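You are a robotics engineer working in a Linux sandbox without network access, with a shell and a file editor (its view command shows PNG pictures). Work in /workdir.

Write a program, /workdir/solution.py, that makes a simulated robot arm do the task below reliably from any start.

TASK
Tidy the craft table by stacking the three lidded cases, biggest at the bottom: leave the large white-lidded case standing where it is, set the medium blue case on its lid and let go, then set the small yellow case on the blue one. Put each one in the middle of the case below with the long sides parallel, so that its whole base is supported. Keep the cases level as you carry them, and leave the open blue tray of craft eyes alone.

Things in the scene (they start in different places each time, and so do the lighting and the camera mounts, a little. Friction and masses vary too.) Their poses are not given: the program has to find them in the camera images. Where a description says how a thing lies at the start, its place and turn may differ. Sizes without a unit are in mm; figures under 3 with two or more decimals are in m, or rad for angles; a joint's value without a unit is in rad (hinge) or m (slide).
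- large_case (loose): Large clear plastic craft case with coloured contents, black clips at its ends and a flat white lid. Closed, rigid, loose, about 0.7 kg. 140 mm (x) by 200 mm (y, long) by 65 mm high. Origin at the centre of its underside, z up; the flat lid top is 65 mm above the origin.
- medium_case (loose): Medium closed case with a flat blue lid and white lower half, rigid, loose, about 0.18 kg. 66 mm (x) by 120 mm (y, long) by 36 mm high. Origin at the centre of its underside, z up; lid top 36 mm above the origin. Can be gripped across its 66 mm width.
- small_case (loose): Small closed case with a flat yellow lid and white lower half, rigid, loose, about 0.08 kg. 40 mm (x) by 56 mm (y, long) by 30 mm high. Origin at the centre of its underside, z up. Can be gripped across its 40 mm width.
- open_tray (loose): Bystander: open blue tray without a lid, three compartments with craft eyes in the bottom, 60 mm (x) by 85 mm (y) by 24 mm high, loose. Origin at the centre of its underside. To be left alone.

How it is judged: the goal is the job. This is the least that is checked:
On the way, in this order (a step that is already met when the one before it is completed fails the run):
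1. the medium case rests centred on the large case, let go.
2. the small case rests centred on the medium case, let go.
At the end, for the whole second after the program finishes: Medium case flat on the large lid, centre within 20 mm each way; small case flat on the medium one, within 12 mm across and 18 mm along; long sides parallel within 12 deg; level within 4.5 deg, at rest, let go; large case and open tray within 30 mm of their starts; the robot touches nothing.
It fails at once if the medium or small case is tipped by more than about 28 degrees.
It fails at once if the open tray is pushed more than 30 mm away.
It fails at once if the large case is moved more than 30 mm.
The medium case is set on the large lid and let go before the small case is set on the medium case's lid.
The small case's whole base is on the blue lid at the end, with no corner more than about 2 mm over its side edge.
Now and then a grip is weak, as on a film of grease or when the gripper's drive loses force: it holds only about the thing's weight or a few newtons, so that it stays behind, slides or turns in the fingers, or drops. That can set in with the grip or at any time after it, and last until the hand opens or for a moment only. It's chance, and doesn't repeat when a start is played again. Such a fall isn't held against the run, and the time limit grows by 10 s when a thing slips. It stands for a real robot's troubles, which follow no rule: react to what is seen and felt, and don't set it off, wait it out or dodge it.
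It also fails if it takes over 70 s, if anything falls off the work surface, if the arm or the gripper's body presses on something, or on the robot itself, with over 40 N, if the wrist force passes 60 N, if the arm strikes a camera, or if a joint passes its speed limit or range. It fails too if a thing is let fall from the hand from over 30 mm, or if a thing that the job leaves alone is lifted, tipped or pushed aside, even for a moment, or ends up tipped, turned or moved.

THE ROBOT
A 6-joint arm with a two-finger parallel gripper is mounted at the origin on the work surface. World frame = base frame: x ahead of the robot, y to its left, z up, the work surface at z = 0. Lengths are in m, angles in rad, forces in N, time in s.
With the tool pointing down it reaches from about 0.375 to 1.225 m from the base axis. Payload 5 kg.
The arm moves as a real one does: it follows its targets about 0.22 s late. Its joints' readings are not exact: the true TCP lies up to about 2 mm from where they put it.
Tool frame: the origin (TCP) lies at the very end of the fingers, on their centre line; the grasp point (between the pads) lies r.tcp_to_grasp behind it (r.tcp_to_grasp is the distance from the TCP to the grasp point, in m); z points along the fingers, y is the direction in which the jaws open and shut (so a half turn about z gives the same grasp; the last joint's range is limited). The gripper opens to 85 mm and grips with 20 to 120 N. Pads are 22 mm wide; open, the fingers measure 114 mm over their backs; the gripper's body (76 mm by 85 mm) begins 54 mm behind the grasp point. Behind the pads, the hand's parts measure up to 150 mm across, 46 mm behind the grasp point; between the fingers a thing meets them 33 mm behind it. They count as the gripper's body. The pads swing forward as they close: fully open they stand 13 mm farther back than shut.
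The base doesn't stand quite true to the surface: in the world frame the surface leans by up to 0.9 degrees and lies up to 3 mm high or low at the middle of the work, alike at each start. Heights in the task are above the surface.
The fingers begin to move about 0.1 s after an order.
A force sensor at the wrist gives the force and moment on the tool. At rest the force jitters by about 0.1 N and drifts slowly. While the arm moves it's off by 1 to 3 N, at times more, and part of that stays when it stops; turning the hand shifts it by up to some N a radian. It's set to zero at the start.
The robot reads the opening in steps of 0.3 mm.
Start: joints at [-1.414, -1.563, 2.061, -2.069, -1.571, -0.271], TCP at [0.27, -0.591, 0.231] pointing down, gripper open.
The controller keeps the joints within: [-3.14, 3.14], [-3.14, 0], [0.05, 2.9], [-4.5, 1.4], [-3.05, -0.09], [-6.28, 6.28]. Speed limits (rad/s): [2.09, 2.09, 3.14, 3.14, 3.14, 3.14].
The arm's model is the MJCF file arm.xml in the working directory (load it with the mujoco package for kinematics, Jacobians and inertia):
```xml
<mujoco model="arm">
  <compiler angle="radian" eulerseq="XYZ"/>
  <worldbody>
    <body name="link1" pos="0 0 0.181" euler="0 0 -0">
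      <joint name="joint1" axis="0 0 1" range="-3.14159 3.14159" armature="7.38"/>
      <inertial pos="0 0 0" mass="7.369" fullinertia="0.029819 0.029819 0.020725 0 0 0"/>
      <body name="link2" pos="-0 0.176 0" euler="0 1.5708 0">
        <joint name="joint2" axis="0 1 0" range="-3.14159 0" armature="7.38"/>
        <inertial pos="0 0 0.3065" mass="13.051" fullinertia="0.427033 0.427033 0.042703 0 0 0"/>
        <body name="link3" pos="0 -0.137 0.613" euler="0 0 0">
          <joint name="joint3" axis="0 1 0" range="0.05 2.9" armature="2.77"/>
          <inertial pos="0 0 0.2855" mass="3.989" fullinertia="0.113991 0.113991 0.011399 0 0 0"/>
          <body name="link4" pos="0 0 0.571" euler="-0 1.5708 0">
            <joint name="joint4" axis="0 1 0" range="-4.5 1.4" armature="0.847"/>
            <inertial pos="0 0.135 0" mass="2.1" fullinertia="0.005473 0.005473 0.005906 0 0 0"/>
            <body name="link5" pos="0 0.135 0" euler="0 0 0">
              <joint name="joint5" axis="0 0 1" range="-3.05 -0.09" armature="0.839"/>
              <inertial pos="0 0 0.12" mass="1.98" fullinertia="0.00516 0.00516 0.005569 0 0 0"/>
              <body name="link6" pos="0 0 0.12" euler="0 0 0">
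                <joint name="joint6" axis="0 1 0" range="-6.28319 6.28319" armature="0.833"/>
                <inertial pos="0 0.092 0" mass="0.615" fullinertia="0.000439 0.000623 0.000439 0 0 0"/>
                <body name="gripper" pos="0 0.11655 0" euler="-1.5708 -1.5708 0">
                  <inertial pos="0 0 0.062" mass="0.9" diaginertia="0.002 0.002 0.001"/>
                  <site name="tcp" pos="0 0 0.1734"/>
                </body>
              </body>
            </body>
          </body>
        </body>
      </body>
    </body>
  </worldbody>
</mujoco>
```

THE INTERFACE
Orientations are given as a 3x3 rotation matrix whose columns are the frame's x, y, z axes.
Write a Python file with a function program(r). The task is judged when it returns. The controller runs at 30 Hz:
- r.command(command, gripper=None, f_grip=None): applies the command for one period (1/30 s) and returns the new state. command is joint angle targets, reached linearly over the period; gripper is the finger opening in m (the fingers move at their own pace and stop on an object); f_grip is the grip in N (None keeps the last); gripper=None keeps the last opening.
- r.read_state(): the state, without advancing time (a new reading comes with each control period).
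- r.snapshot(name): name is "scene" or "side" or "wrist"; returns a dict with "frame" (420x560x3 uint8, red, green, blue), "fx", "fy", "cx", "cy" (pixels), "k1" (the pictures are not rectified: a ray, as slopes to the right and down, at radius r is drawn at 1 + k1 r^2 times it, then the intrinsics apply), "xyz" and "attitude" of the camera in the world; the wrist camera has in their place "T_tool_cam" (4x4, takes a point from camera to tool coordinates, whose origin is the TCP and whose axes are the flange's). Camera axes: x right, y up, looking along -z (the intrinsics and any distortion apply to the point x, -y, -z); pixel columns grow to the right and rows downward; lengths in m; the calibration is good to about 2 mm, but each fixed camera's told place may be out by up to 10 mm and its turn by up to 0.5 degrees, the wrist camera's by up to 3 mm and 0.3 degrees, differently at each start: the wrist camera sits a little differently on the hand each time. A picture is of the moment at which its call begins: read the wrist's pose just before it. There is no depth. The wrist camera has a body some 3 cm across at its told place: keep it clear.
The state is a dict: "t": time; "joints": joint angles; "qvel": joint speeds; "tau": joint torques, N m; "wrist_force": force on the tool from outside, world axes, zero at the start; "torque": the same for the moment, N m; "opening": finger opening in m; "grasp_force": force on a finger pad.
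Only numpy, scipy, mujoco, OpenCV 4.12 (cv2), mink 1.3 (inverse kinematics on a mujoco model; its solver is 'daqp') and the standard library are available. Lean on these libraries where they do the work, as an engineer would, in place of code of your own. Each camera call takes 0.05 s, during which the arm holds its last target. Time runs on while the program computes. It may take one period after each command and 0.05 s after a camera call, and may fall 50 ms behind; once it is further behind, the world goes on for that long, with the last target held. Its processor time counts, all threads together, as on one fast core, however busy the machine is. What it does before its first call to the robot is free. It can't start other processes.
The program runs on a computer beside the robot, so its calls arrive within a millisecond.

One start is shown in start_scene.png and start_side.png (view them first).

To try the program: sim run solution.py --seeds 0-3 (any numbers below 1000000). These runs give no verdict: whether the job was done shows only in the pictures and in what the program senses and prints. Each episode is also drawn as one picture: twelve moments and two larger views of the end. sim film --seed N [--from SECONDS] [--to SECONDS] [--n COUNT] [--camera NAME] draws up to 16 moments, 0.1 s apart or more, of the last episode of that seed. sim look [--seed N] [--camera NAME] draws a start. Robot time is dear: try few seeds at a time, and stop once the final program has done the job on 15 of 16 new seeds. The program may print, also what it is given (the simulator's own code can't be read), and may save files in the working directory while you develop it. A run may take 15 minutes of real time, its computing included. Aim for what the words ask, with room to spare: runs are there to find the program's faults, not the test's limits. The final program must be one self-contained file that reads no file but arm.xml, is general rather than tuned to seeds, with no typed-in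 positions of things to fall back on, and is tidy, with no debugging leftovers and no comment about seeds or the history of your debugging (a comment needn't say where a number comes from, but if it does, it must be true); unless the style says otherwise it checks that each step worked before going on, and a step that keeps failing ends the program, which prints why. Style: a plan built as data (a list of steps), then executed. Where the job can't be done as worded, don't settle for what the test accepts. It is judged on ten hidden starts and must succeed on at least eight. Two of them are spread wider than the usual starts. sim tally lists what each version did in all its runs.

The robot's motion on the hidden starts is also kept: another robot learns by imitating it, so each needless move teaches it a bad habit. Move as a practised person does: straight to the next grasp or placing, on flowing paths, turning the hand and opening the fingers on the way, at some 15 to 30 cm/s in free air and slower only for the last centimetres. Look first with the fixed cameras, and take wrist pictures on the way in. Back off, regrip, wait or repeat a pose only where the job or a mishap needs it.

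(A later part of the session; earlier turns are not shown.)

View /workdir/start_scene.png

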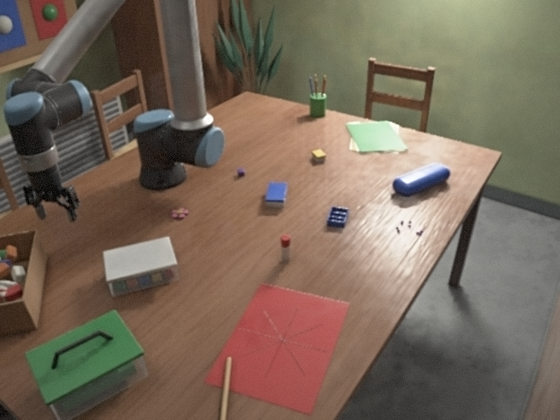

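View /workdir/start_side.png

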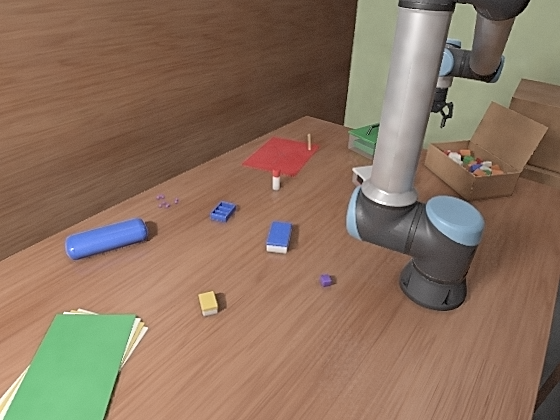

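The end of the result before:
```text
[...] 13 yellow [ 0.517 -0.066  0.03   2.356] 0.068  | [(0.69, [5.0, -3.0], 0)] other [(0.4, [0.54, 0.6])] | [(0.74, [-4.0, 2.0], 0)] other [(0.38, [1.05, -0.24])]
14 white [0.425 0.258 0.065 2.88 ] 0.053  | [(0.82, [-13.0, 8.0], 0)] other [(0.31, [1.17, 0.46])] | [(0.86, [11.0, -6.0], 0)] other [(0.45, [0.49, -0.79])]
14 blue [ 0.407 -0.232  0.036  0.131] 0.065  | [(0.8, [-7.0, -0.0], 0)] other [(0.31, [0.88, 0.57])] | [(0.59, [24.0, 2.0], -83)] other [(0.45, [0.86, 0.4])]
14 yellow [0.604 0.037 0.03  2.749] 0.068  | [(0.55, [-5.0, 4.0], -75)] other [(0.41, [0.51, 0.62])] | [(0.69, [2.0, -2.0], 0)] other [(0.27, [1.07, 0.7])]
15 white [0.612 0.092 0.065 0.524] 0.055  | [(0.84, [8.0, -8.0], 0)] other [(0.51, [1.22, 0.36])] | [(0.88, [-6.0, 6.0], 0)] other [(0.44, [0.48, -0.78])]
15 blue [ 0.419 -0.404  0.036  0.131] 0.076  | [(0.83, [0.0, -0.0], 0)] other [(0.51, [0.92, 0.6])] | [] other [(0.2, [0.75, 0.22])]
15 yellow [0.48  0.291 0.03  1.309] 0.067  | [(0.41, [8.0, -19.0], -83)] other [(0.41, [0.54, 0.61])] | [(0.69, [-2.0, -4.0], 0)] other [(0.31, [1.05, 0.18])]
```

```bash
cd /workdir; python3 - <<'E'
s=open('dev/part_vision.py').read()
s=s.replace('''    """Cell size, and for each yaw a kernel of a lid less the border around it."""
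    cell, border = case.width / 12, case.width / 5
''','''    """Cell size, and for each yaw: a lid-less-border kernel, the lid's core, the four borders."""
    cell, border = case.width / 12, case.width / 3
''')
s=s.replace('''        beyond = np.maximum(abs(x * np.cos(yaw) + y * np.sin(yaw)) - case.length / 2,
                            abs(y * np.cos(yaw) - x * np.sin(yaw)) - case.width / 2)
''','''        along, across = x * np.cos(yaw) + y * np.sin(yaw), y * np.cos(yaw) - x * np.sin(yaw)
        past = np.array([along - case.length / 2, -along - case.length / 2,
                         across - case.width / 2, -across - case.width / 2])
        beyond = past.max(0)
''')
s=s.replace('''        templates.append((yaw, kernel, beyond < -2 * cell))''','''        borders = (past > border / 2) & (beyond < border) & ((past > 0).sum(0) == 1)
        templates.append((yaw, kernel, beyond < -2 * cell, borders))''')
s=s.replace('''    match = colour_match(rgb, case.colour)
    evidence = ((match - 0.5) * seen).astype(np.float32)
''','''    match = colour_match(rgb, case.colour) * seen
    if np.sum(match > 0.5) < 20:
        return 0.0, np.r_[centre, 0.0]
    strength = colour_strength(rgb, case.colour)
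    match *= ramp(strength / max(np.percentile(strength[match > 0.5], 75), 1.0), 0.25, 0.65)
    evidence = ((match - 0.5) * seen).astype(np.float32)
''')
s=s.replace("for _, kernel, _ in templates","for _, kernel, _, _ in templates").replace("(yaw, _, core) =","(yaw, _, core, borders) =")
s=s.replace('''    return score * plainness, np''','''    spill = max(match[window][border].mean() for border in borders)
    score *= plainness * (1 - 0.6 * spill)
    return score, np''')
open('dev/part_vision.py','w').write(s)
E
OMP_NUM_THREADS=1 python3 dev/t1.py | sort -k2,2 -s
```

```text
0 blue [0.504 0.46  0.036 1.571] 0.084  | [(0.83, [-7.0, 18.0], 0)] other [(0.07, [0.89, 0.6])] | [(0.86, [6.0, -16.0], 0)] other [(0.4, [0.66, -0.08])]
1 blue [ 0.484 -0.453  0.036  2.225] 0.080  | [(0.9, [8.0, -11.0], 0)] other [(0.2, [0.92, 0.58])] | [(0.82, [-11.0, 16.0], 0)] other [(0.16, [0.1, -0.44])]
2 blue [0.518 0.435 0.036 0.654] 0.084  | [(0.83, [-13.0, 8.0], 7)] other [(0.16, [0.69, -0.15])] | [(0.86, [11.0, -7.0], 0)] other [(0.27, [0.94, 0.56])]
3 blue [ 0.574 -0.298  0.036  2.618] 0.077  | [(0.83, [2.0, -5.0], 0)] other [(0.16, [0.75, 0.12])] | [(0.86, [-2.0, 5.0], 0)] other [(0.25, [0.86, 0.39])]
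4 blue [0.525 0.316 0.036 2.487] 0.104  | [(0.79, [-7.0, 7.0], 0)] other [(0.12, [0.9, 0.57])] | [(0.87, [4.0, -4.0], 0)] other [(0.27, [0.84, 0.41])]
5 blue [ 0.472 -0.066  0.036  2.094] 0.078  | [(0.86, [1.0, -10.0], 0)] other [(0.21, [0.91, 0.56])] | [(0.86, [-1.0, 11.0], 0)] other [(0.24, [0.73, -0.1])]
6 blue [ 0.585 -0.04   0.036  0.131] 0.069  | [] other [(0.17, [0.89, 0.58])] | [(0.83, [0.0, 0.0], 0)] other [(0.18, [0.75, 0.16])]
7 blue [0.374 0.298 0.036 1.178] 0.076  | [(0.82, [-9.0, 11.0], 0)] other [(0.09, [0.9, 0.58])] | [(0.88, [7.0, -9.0], 0)] other [(0.25, [0.7, 0.22])]
8 blue [ 0.502 -0.246  0.036  1.963] 0.066  | [(0.81, [16.0, -7.0], 0)] other [(0.12, [0.91, 0.53])] | [(0.81, [-16.0, 7.0], 0)] other [(0.44, [0.7, 0.15])]
9 blue [0.432 0.336 0.036 2.88 ] 0.086  | [(0.85, [-4.0, 0.0], 0)] other [(0.17, [0.73, -0.17])] | [(0.86, [4.0, 0.0], 0)] other [(0.21, [0.84, 0.43])]
10 blue [0.398 0.259 0.036 1.309] 0.074  | [(0.75, [1.0, 3.0], 0)] other [(0.07, [0.91, 0.59])] | [(0.66, [-1.0, -5.0], -8)] other [(0.29, [0.72, 0.26])]
11 blue [ 0.465 -0.219  0.036  2.618] 0.084  | [(0.86, [-9.0, -10.0], 0)] other [(0.18, [0.73, 0.09])] | [(0.86, [9.0, 10.0], 0)] other [(0.35, [0.73, 0.14])]
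12 blue [0.394 0.321 0.036 0.785] 0.075  | [(0.81, [6.0, -10.0], 0)] other [(0.21, [0.86, 0.4])] | [(0.88, [-4.0, 7.0], 0)] other [(0.23, [0.89, 0.42])]
13 blue [0.397 0.243 0.036 0.654] 0.072  | [(0.82, [2.0, 0.0], 0)] other [(0.17, [0.9, 0.55])] | [(0.88, [-2.0, 0.0], 0)] other [(0.2, [0.71, -0.07])]
14 blue [ 0.4   -0.233  0.036  0.131] 0.066  | [(0.87, [-5.0, 0.0], 0)] other [(0.16, [0.88, 0.57])] | [(0.54, [32.0, -3.0], -83)] other [(0.2, [0.75, -0.1])]
15 blue [ 0.419 -0.402  0.036  0.131] 0.068  | [(0.89, [-0.0, -1.0], 0)] other [(0.28, [0.92, 0.59])] | [(0.48, [4.0, 16.0], -90)] other [(0.19, [0.75, 0.22])]
0 white [ 0.506 -0.318  0.065  0.524] 0.073  | [(0.89, [2.0, -4.0], 0)] other [(0.3, [0.06, 0.25])] | [(0.56, [-10.0, 24.0], 0)] other [(0.18, [0.37, -0.57])]
1 white [0.55  0.336 0.065 0.393] 0.059  | [(0.88, [0.0, -0.0], 0)] other [(0.19, [1.21, 0.45])] | [(0.91, [0.0, -0.0], 0)] other [(0.25, [0.57, 0.77])]
2 white [0.459 0.042 0.065 0.393] 0.074  | [(0.89, [-7.0, 0.0], 0)] other [(0.21, [1.2, 0.5])] | [(0.87, [7.0, 0.0], -8)] other [(0.25, [0.3, -0.28])]
3 white [0.528 0.294 0.065 0.   ] 0.073  | [(0.89, [-3.0, 0.0], 0)] other [(0.3, [0.96, 0.11])] | [(0.87, [4.0, 0.0], 0)] other [(0.15, [0.36, -0.53])]
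4 white [ 0.508 -0.022  0.065  2.225] 0.072  | [(0.92, [0.0, -6.0], 0)] other [(0.4, [0.95, 0.14])] | [(0.85, [0.0, 8.0], 0)] other [(0.18, [0.27, -0.27])]
5 white [ 0.438 -0.365  0.065  1.44 ] 0.061  | [(0.89, [0.0, -1.0], 0)] other [(0.16, [1.17, 0.46])] | [(0.38, [-2.0, 34.0], -7)] other [(0.19, [0.45, -0.66])]
6 white [ 0.58  -0.241  0.065  2.094] 0.065  | [(0.61, [9.0, -11.0], 0)] other [(0.25, [0.58, -0.14])] | [(0.87, [-2.0, 3.0], 0)] other [(0.2, [0.34, -0.56])]
7 white [ 0.516 -0.224  0.065  2.356] 0.071  | [(0.92, [-5.0, 0.0], 0)] other [(0.29, [0.9, -0.03])] | [(0.82, [9.0, 0.0], 0)] other [(0.19, [0.39, -0.58])]
8 white [0.585 0.071 0.065 1.833] 0.065  | [(0.9, [7.0, -1.0], 0)] other [(0.23, [0.66, 0.59])] | [(0.85, [-9.0, 1.0], 0)] other [(0.28, [0.27, -0.31])]
9 white [ 0.496 -0.42   0.065  1.309] 0.072  | [(0.9, [0.0, -0.0], 0)] other [(0.2, [1.17, 0.46])] | [] other [(0.56, [0.49, -0.36])]
10 white [ 0.515 -0.191  0.065  0.   ] 0.067  | [(0.91, [7.0, -5.0], 0)] other [(0.32, [0.09, 0.25])] | [(0.73, [-16.0, 11.0], 8)] other [(0.23, [0.34, -0.5])]
11 white [0.438 0.091 0.065 2.618] 0.070  | [(0.91, [-14.0, -7.0], 0)] other [(0.22, [1.19, 0.46])] | [(0.9, [14.0, 7.0], 0)] other [(0.19, [0.47, -0.78])]
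12 white [ 0.507 -0.391  0.065  2.88 ] 0.054  | [(0.91, [1.0, -1.0], 0)] other [(0.16, [1.18, -0.41])] | [(0.43, [-11.0, 27.0], 0)] other [(0.22, [0.52, -0.81])]
13 white [ 0.571 -0.301  0.065  2.88 ] 0.060  | [(0.93, [5.0, -7.0], 0)] other [(0.18, [1.2, 0.35])] | [(0.84, [-7.0, 10.0], 0)] other [(0.25, [0.48, -0.79])]
14 white [0.424 0.259 0.065 2.88 ] 0.057  | [(0.9, [-12.0, 7.0], 0)] other [(0.15, [-0.19, 0.38])] | [(0.9, [11.0, -7.0], 0)] other [(0.25, [0.45, -0.63])]
15 white [0.613 0.091 0.065 0.524] 0.058  | [(0.89, [7.0, -7.0], 0)] other [(0.21, [1.19, 0.33])] | [(0.89, [-7.0, 7.0], 0)] other [(0.23, [0.48, -0.78])]
0 yellow [0.452 0.025 0.03  3.011] 0.070  | [(0.76, [-3.0, 2.0], -8)] other [(0.22, [0.58, 0.62])] | [(0.81, [2.0, -1.0], 0)] other [(0.28, [0.5, -0.24])]
1 yellow [0.565 0.028 0.03  1.702] 0.067  | [(0.66, [7.0, -4.0], 8)] other [(0.38, [0.54, 0.59])] | [(0.81, [-3.0, 2.0], 0)] other [(0.23, [0.5, 0.64])]
2 yellow [ 0.555 -0.271  0.03   0.131] 0.075  | [(0.82, [-2.0, -6.0], 0)] other [(0.34, [0.52, 0.62])] | [(0.7, [3.0, 10.0], -75)] other [(0.3, [0.48, 0.1])]
3 yellow [0.524 0.013 0.03  2.749] 0.075  | [(0.79, [-1.0, -2.0], 0)] other [(0.25, [0.54, 0.58])] | [(0.71, [2.0, 3.0], 0)] other [(0.28, [1.05, -0.72])]
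4 yellow [ 0.558 -0.243  0.03   2.749] 0.075  | [(0.82, [0.0, -8.0], 0)] other [(0.31, [0.51, 0.61])] | [(0.71, [0.0, 14.0], 0)] other [(0.2, [0.51, -0.61])]
5 yellow [0.539 0.213 0.03  0.   ] 0.076  | [(0.7, [-5.0, -5.0], -7)] other [(0.29, [0.53, 0.59])] | [(0.8, [3.0, 3.0], 0)] other [(0.29, [1.04, -0.37])]
6 yellow [0.478 0.4   0.03  1.702] 0.074  | [(0.66, [-16.0, 13.0], 8)] other [(0.3, [0.53, 0.6])] | [(0.87, [5.0, -4.0], 0)] other [(0.27, [0.51, 0.64])]
7 yellow [ 0.554 -0.06   0.03   1.44 ] 0.076  | [(0.81, [-4.0, -1.0], 0)] other [(0.34, [0.6, -0.27])] | [(0.81, [4.0, 1.0], 0)] other [(0.19, [1.05, -0.2])]
8 yellow [0.441 0.268 0.03  1.309] 0.076  | [(0.75, [13.0, -4.0], 7)] other [(0.23, [0.72, 0.62])] | [(0.86, [-8.0, 2.0], 0)] other [(0.31, [0.5, 0.63])]
9 yellow [ 0.582 -0.044  0.03   2.225] 0.079  | [(0.81, [0.0, -1.0], 0)] other [(0.33, [0.52, 0.63])] | [(0.35, [-8.0, 24.0], -8)] other [(0.24, [1.03, -0.59])]
10 yellow [0.519 0.023 0.03  0.654] 0.080  | [(0.77, [7.0, -3.0], 0)] other [(0.37, [0.54, 0.63])] | [(0.72, [-9.0, 5.0], 0)] other [(0.34, [0.5, 0.65])]
11 yellow [0.342 0.269 0.03  0.654] 0.065  | [(0.55, [-24.0, 3.0], -8)] other [(0.37, [0.52, 0.58])] | [(0.82, [5.0, -1.0], 0)] other [(0.28, [0.52, 0.64])]
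12 yellow [0.569 0.077 0.03  2.356] 0.062  | [(0.74, [5.0, -13.0], 0)] other [(0.35, [0.55, 0.57])] | [(0.85, [-3.0, 8.0], 0)] other [(0.14, [0.47, -0.31])]
13 yellow [ 0.52  -0.068  0.03   2.356] 0.066  | [(0.81, [6.0, -4.0], 0)] other [(0.35, [0.54, 0.6])] | [(0.79, [-7.0, 4.0], 0)] other [(0.21, [1.05, -0.24])]
14 yellow [0.598 0.04  0.03  2.749] 0.068  | [(0.78, [-9.0, 5.0], 0)] other [(0.34, [0.52, 0.62])] | [(0.79, [8.0, -4.0], 0)] other [(0.22, [1.06, 0.69])]
15 yellow [0.479 0.285 0.03  1.309] 0.066  | [(0.55, [8.0, 7.0], 22)] other [(0.36, [0.54, 0.61])] | [(0.85, [-1.0, -2.0], 0)] other [(0.19, [0.5, 0.64])]
```

```bash
cd /workdir; cat > dev/part_motion.py <<'E'


# ---------------------------------------------------------------- motion

PERIOD = 1 / 30
CAMERA_TIME = 0.05
CRUISE_SPEED = 0.28
ACCELERATION = 0.7
CREEP_SPEED = 0.01
INNER_RADIUS = 0.42                       # paths bow out to this distance from the base
METRIC = np.array([1.0, 1.0, 1.0, 0.2])   # a radian of yaw counts as 0.2 m of path
MAX_OPENING = 0.085
GRIP_FORCE = 30.0


def finger_setback(opening):
    """How far behind the TCP the fingertips stand at an opening."""
    return 0.013 * (opening / MAX_OPENING) ** 2


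def arch(start, goal, top, straight_up, straight_down):
    """Points of a path that rises to height top, crosses and descends, with round corners."""
    apex, over = start.copy(), goal.copy()
    apex[2], over[2] = max(start[2], top), top
    corners = [apex, over]
    span = over - apex
    share = -apex[:2] @ span[:2] / max(span[:2] @ span[:2], 1e-9)
    nearest = apex + share * span
    if 0.2 < share < 0.8 and np.hypot(*nearest[:2]) < INNER_RADIUS and np.hypot(*span[:2]) > 0.3:
        nearest[:2] *= INNER_RADIUS / np.hypot(*nearest[:2])
        corners.insert(1, nearest)
    if np.linalg.norm(span * METRIC) < 0.03 or np.hypot(*span[:2]) < -span[2]:
        over[2] = min(top, start[2]) if start[2] > goal[2] + straight_down else top
        apex[2] = max(start[2], over[2])

    def towards(corner, neighbour):
        leg = neighbour - corner
        length = max(np.linalg.norm(leg * METRIC), 1e-9)
        keep = straight_up if neighbour is start else straight_down if neighbour is goal else length / 2
        return corner + leg * np.clip(length - keep, 0.0, 0.16) / length

    nodes, points = [start, *corners, goal], [start[None]]
    u = np.linspace(0, 1, 40)[:, None]
    for before, corner, after in zip(nodes, nodes[1:], nodes[2:]):
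        points.append((1 - u) ** 2 * towards(corner, before) + 2 * u * (1 - u) * corner
                      + u ** 2 * towards(corner, after))
    return np.vstack([*points, goal])


class Move:
    """A timed path whose goal can be corrected while it runs."""

    def __init__(self, points, end_speed=0.0):
        arc = np.r_[0, np.cumsum(np.linalg.norm(np.diff(points, axis=0) * METRIC, axis=1) + 1e-9)]
        s, ds = np.linspace(0, arc[-1], int(arc[-1] / 0.001) + 5, retstep=True)
        self.poses = np.column_stack([np.interp(s, arc, column) for column in points.T])
        heading = np.gradient(self.poses[:, :3], ds, axis=0)
        bend = np.linalg.norm(gaussian_filter1d(heading, 6, axis=0, order=1, mode="nearest"), axis=1) / ds
        self.lengths_left = s[::-1]
        speed = np.minimum(CRUISE_SPEED, np.sqrt(1.5 * ACCELERATION / (bend + 1e-6)))
        speed = np.minimum(speed, 0.015 + 4.5 * self.lengths_left)
        speed[0], speed[-1] = 0.0, end_speed
        gain = 2 * ACCELERATION * s
        squared = np.minimum.accumulate(speed ** 2 - gain) + gain
        squared = np.minimum.accumulate((squared + gain)[::-1])[::-1] - gain
        speed = np.sqrt(np.maximum(squared, 0))
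        self.times = np.r_[0, np.cumsum(2 * ds / (speed[1:] + speed[:-1]))]
        self.goal = points[-1].copy()
        self.clock = 0.0
        self.corrections = []

    @property
    def remaining(self):
        return np.interp(self.clock, self.times, self.lengths_left)

    @property
    def done(self):
        return self.clock >= max([self.times[-1]] + [end for _, end, _ in self.corrections])

    def retarget(self, goal, settled_at):
        """Blend over to a new goal by the time settled_at of the path remains."""
        end = max(np.interp(-settled_at, -self.lengths_left, self.times), self.clock + 0.25)
        self.corrections.append((self.clock, end, goal - self.goal))
        self.goal = goal

    def advance(self, duration):
        self.clock += duration
        pose = np.array([np.interp(self.clock, self.times, column) for column in self.poses.T])
        for begin, end, change in self.corrections:
            u = ramp(self.clock, begin, end)
            pose += u * u * (3 - 2 * u) * change
        return pose


class Arm:
    """The robot, commanded in hand poses."""

    def __init__(self, robot):
        self.robot = robot
        model = mujoco.MjModel.from_xml_path("arm.xml")
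        self.commanded, self.measured = mink.Configuration(model), mink.Configuration(model)
        self.task = mink.FrameTask("tcp", "site", position_cost=1.0, orientation_cost=1.0)
        self.state = robot.read_state()
        self.commanded.update(np.array(self.state["joints"]))
        self.opening = MAX_OPENING
        self.target = np.zeros(4)
        self.target = self.pose()

    def tool(self):
        self.measured.update(np.array(self.state["joints"]))
        return self.measured.get_transform_frame_to_world("tcp", "site").as_matrix()

    def pose(self):
        """The measured hand pose, its yaw on the same turn as the target's."""
        tool = self.tool()
        yaw = np.unwrap([self.target[3], np.arctan2(tool[1, 0], tool[0, 0])])[1]
        return np.r_[tool[:3, 3], yaw]

    def step(self, target=None):
        """Command a hand pose, or hold the last, for one period."""
        if target is not None:
            self.target = target
            down = mink.SO3.from_matrix(rot_z(target[3]) * (1, -1, -1))
            self.task.set_target(mink.SE3.from_rotation_and_translation(down, target[:3]))
            for _ in range(2):
                velocity = mink.solve_ik(self.commanded, [self.task], PERIOD, "daqp", damping=1e-6)
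                self.commanded.integrate_inplace(velocity, PERIOD)
        self.state = self.robot.command(self.commanded.q, gripper=self.opening, f_grip=GRIP_FORCE)

    def follow(self, move):
        self.step(move.advance(PERIOD))

    def halt(self, move):
        for rate in np.linspace(0.85, 0.0, 7):
            self.step(move.advance(rate * PERIOD))

    def wait(self, condition, timeout):
        for _ in range(int(timeout / PERIOD)):
            if condition(self.state):
                return True
            self.step()
        return False

    def wrist_view(self, move=None):
        """A wrist picture and the hand's pose in it; a move makes up the time it takes."""
        if move:
            self.step(move.advance(PERIOD + CAMERA_TIME / 2))
            move.clock += CAMERA_TIME / 2
        self.state = self.robot.read_state()
        shot = self.robot.snapshot("wrist")
        return View(shot, self.tool()), self.pose()

    def fixed_views(self):
        return [View(self.robot.snapshot(name)) for name in ("scene", "side")]
E
cat > dev/part_job.py <<'E'


# ---------------------------------------------------------------- the steps

WORK_CENTRE, WORK_REACH = np.array([0.55, 0.0]), 0.75   # the square that the survey searches
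TIP_CLEARANCE = 0.007      # fingertips above a gripped case's underside
LOOK_HEIGHT = 0.14         # TCP above a lid on the way in
CARRY_CLEARANCE = 0.05     # a carried case above the lid it is bound for
CONTACT_FORCE = 4.0
BUMP_FORCE = 12.0


class Job:
    def __init__(self, robot):
        self.arm = Arm(robot)
        self.lids = {}        # the latest pose of each case
        self.in_hand = None   # the held case's pose, relative to the hand

    def survey(self, step):
        views = self.arm.fixed_views()
        for case in (LARGE, MEDIUM, SMALL):
            pose = locate(views, case, [(case.height, lambda pose: True)], WORK_CENTRE, WORK_REACH, [None, None])
            if pose is None:
                raise StepFailed(f"the {case.name} is not to be seen")
            self.lids[case] = pose
            print(case.name, pose)

    def grasp_pose(self, case, near_yaw):
        pose = self.lids[case] - (case.height - TIP_CLEARANCE + finger_setback(case.width)) * UP
        pose[3] = near_yaw + wrap_half_turn(pose[3] - near_yaw)
        return pose

    def pick(self, step):
        arm, case = self.arm, step.case
        goal = self.grasp_pose(case, arm.target[3])
        move = Move(arch(arm.target, goal, self.lids[case][2] + LOOK_HEIGHT, 0.04, 0.06))
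        looks = [0.2, 0.14, 0.085]
        fixes = 0
        while not move.done:
            if move.remaining < 0.2:
                arm.opening = min(MAX_OPENING, case.width + 0.026)
            if looks and move.remaining < looks[0]:
                looks.pop(0)
                view, _ = arm.wrist_view(move)
                score, pose = match_lid(view, case, self.lids[case][:3], 0.04)
                fit = score > 0.4 and fit_lid(view, case, pose)
                print(arm.state['t'], 'look', score, fit)
                if fit:
                    fixes += 1
                    self.lids[case] = fit[0]
                    move.retarget(self.grasp_pose(case, move.goal[3]), 0.04)
                if not looks and not fixes:
                    arm.halt(move)
                    raise StepFailed("not seen")
            arm.follow(move)
        arm.step(); arm.step()
        arm.opening = 0.0
        if not arm.wait(lambda s: s["grasp_force"] > 0.7 * GRIP_FORCE, 1.5):
            raise StepFailed("no grip")
        self.in_hand = relative(self.lids[case], arm.pose())

    def place_pose(self, case, onto, near_yaw):
        lid = self.lids[onto] + case.height * UP
        yaw = near_yaw + wrap_half_turn(lid[3] - self.in_hand[3] - near_yaw)
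        return np.r_[lid[:3] - rot_z(yaw) @ self.in_hand[:3], yaw]

    def place(self, step):
        arm, case, onto = self.arm, step.case, step.onto
        goal = self.place_pose(case, onto, arm.target[3])
        move = Move(arch(arm.target, goal + 0.005 * UP, goal[2] + CARRY_CLEARANCE, 0.04, 0.01), CREEP_SPEED)
        looks = [move.remaining - 0.06, 0.15, 0.09, 0.04]
        while not move.done:
            if looks and move.remaining < looks[0]:
                looks.pop(0)
                view, hand = arm.wrist_view(move)
                held = compose(hand, self.in_hand)
                fit = fit_lid(view, case, held, tilt_sigma=0.1)
                print(arm.state['t'], 'held', self.in_hand, fit and (relative(fit[0], hand), fit[1]))
                fit = fit_lid(view, onto, self.lids[onto], view.without(case, held, 0.002))
                print('   base', fit)
                if fit and len(looks) < 2:
                    self.lids[onto] = fit[0]
                    move.retarget(self.place_pose(case, onto, move.goal[3]) + 0.005 * UP, 0.01)
            arm.follow(move)
        rest = arm.state["wrist_force"][2]
        while arm.state["wrist_force"][2] - rest < CONTACT_FORCE:
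            if arm.target[2] < move.goal[2] - 0.02:
                raise StepFailed("no contact")
            arm.step(arm.target - CREEP_SPEED * PERIOD * UP)
        print('contact', arm.pose(), move.goal)
        self.lids[case] = compose(arm.pose(), self.in_hand)
        arm.opening = min(MAX_OPENING, case.width + 0.026)
        arm.step(np.r_[arm.target[:2], arm.pose()[2], arm.target[3]])
        arm.wait(lambda s: s["opening"] > case.width + 0.008, 1.5)
        arm.wrist_view()

    def withdraw(self, step):
        arm = self.arm
        move = Move(np.array([arm.target, arm.target + 0.09 * UP]))
        while not move.done:
            arm.follow(move)
        view, _ = arm.wrist_view()
        for c in (SMALL, MEDIUM, LARGE):
            print(c.name, fit_lid(view, c, self.lids[c]))


def program(r):
    job = Job(r)
    for step in PLAN:
        getattr(job, step.action)(step)
E
cat > dev/logger.py <<'E'

_program=program
def program(r):
    import pickle,hashlib
    np.set_printoptions(precision=4,suppress=True,linewidth=200)
    L=dict(ticks=[],shots=[])
    class R:
        tcp_to_grasp=r.tcp_to_grasp
        last=None
        def read_state(s): s.last=r.read_state(); return s.last
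        def command(s,q,gripper=None,f_grip=None):
            if 'inject' in globals(): gripper=inject(s.last,gripper)
            s.last=r.command(q,gripper=gripper,f_grip=f_grip); L['ticks'].append((np.array(q),gripper,s.last)); return s.last
        def snapshot(s,n):
            x=r.snapshot(n); L['shots'].append((n,s.last,x)); return x
    try: _program(R())
    finally:
        h=hashlib.md5(L['shots'][0][2]['frame'].tobytes()).hexdigest()[:8]
        pickle.dump(L,open(f'dev/l_{h}.pkl','wb')); print('LOG',h)
E
cat > dev/go.sh <<'E'
cd /workdir
cat dev/part_vision.py dev/part_motion.py dev/part_job.py > solution.py
cat solution.py $2 dev/logger.py > dev/run.py
sim run dev/run.py --seeds $1 | tee dev/out.txt
awk '/^seed/{s=$2; sub(":","",s)} /LOG/{print "mv dev/l_"$2".pkl dev/log_"s".pkl"}' dev/out.txt | sh
E
cat > dev/show.py <<'E'
import pickle,sys,cv2,numpy as np,mujoco
m=mujoco.MjModel.from_xml_path('arm.xml');d=mujoco.MjData(m)
def fk(q):
    d.qpos[:]=q;mujoco.mj_kinematics(m,d);T=np.eye(4);T[:3,3]=d.site_xpos[0];T[:3,:3]=d.site_xmat[0].reshape(3,3);return T
def grid(F,w=4):
    F=F+[F[0]*0]*(-len(F)%w);return np.vstack([np.hstack(F[i:i+w]) for i in range(0,len(F),w)])
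if __name__=='__main__':
  L=pickle.load(open(f'dev/log_{sys.argv[1]}.pkl','rb'))
  np.set_printoptions(precision=1,suppress=True,linewidth=200,floatmode='fixed')
  if len(sys.argv)>2:
    for q,g,s in L['ticks'][::int(sys.argv[4]) if len(sys.argv)>4 else 1]:
        if float(sys.argv[2])<=s['t']<=float(sys.argv[3]): print(f"{s['t']:.2f}",fk(q)[:3,3]*1e3,fk(s['joints'])[:3,3]*1e3,f"v{np.linalg.norm(fk(s['joints']+1e-3*s['qvel'])[:3,3]-fk(s['joints'])[:3,3])*1e6:.0f} g{g*1e3:.0f} o{s['opening']*1e3:.1f} f{s['grasp_force']:.1f}",s['wrist_force'],s['torque']*10)
  else:
    cv2.imwrite('dev/w.png',grid([cv2.putText(x['frame'][...,::-1].copy(),f"{s['t']:.2f}",(5,20),0,.7,(0,255,0),2) for n,s,x in L['shots'][2:]]))
E
sh dev/go.sh 0; python3 dev/show.py 0
```

View /workdir/dev/w.png

```text
seed 0: ran (19.17 s, 0.15 s of it while the program computed)
  peaks (forces smoothed over 0.04 s; joint_speed as a share of its limit): {'wrist_N': 10.85, 'joint_speed': 0.33}
  printed:
    large case [ 0.5064 -0.3182  0.065   0.5236]
    medium case [0.5043 0.4602 0.036  1.5708]
    small case [0.452  0.0254 0.03   3.0107]
    4.1167 look 0.7301279902458191 (array([0.5153, 0.4445, 0.0434, 1.5559]), np.float64(2.8268133605951383e-05))
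    4.3333 look 0.8629154545277853 (array([0.5156, 0.4434, 0.0423, 1.5556]), np.float64(0.000338898226364609))
    4.5167 look 0.8125451783060916 (array([0.5156, 0.4425, 0.0428, 1.5564]), np.float64(0.0003451432831005551))
    6.1 held [ 0.0001 -0.0001  0.0364  0.    ] (array([ 0.0015, -0.0014,  0.0358,  0.0006]), np.float64(0.017129058555165885))
       base None
    8.5167 held [ 0.0001 -0.0001  0.0364  0.    ] (array([ 0.0014, -0.0016,  0.0356,  0.0048]), np.float64(0.005457035358702267))
       base None
    8.7333 held [ 0.0001 -0.0001  0.0364  0.    ] (array([ 0.0014, -0.0017,  0.0355,  0.0042]), np.float64(0.008283502771350254))
       base (array([ 0.5139, -0.3308,  0.0654,  0.4671]), np.float64(0.00012329404362350032))
    8.95 held [ 0.0001 -0.0001  0.0364  0.    ] (array([ 0.0014, -0.0017,  0.0358,  0.0049]), np.float64(0.014412210236729206))
       base (array([ 0.5144, -0.3317,  0.0611,  0.4721]), np.float64(0.0001273749727847801))
    contact [ 0.5144 -0.3317  0.062  -2.6694] [ 0.5145 -0.3318  0.0657 -2.6695]
    11.8833 look 0.9181339740753174 (array([0.4708, 0.0069, 0.0273, 3.0401]), np.float64(0.0003894119216570805))
    12.1 look 0.9007720351219177 (array([0.4711, 0.0055, 0.0282, 3.0386]), np.float64(7.205367354060657e-05))
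    12.2833 look 0.9233077168464661 (array([0.4709, 0.0048, 0.0292, 3.0382]), np.float64(9.456531555828198e-05))
    13.9 held [ 0.0001 -0.      0.0256  0.    ] (array([ 0.001 , -0.002 ,  0.0248,  0.0526]), np.float64(0.13963573764867954))
       base None
    14.85 held [ 0.0001 -0.      0.0256  0.    ] (array([-0.001 , -0.0016,  0.0272,  0.0144]), np.float64(0.02582969299678114))
       base (array([ 0.5152, -0.3336,  0.0988, -2.6706]), np.float64(4.50860119717176e-05))
    15.0667 held [ 0.0001 -0.      0.0256  0.    ] (array([-0.0009, -0.0013,  0.0277,  0.0079]), np.float64(0.005599658124820948))
       base (array([ 0.5152, -0.3327,  0.0965, -2.6686]), np.float64(0.002820442552292807))
    15.2833 held [ 0.0001 -0.      0.0256  0.    ] (array([-0.0009, -0.0014,  0.0278,  0.0073]), np.float64(0.023952726437616458))
       base (array([ 0.5142, -0.3318,  0.0964, -2.6667]), np.float64(0.0005913906259973671))
    contact [ 0.5143 -0.3318  0.1005 -2.6667] [ 0.5143 -0.3318  0.1058 -2.6667]
    small case (array([ 0.514 , -0.3314,  0.1264, -2.653 ]), np.float64(0.0004663757863348559))
    medium case (array([ 0.5142, -0.3314,  0.0962, -2.6686]), np.float64(0.00024404040030242096))
    large case (array([ 0.5163, -0.3314,  0.062 ,  0.4723]), np.float64(0.0009984650070440314))
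    LOG 0adc9b4b
seed 0 drawn, picture: /workdir/pics/film_17_0.png
1 run
```

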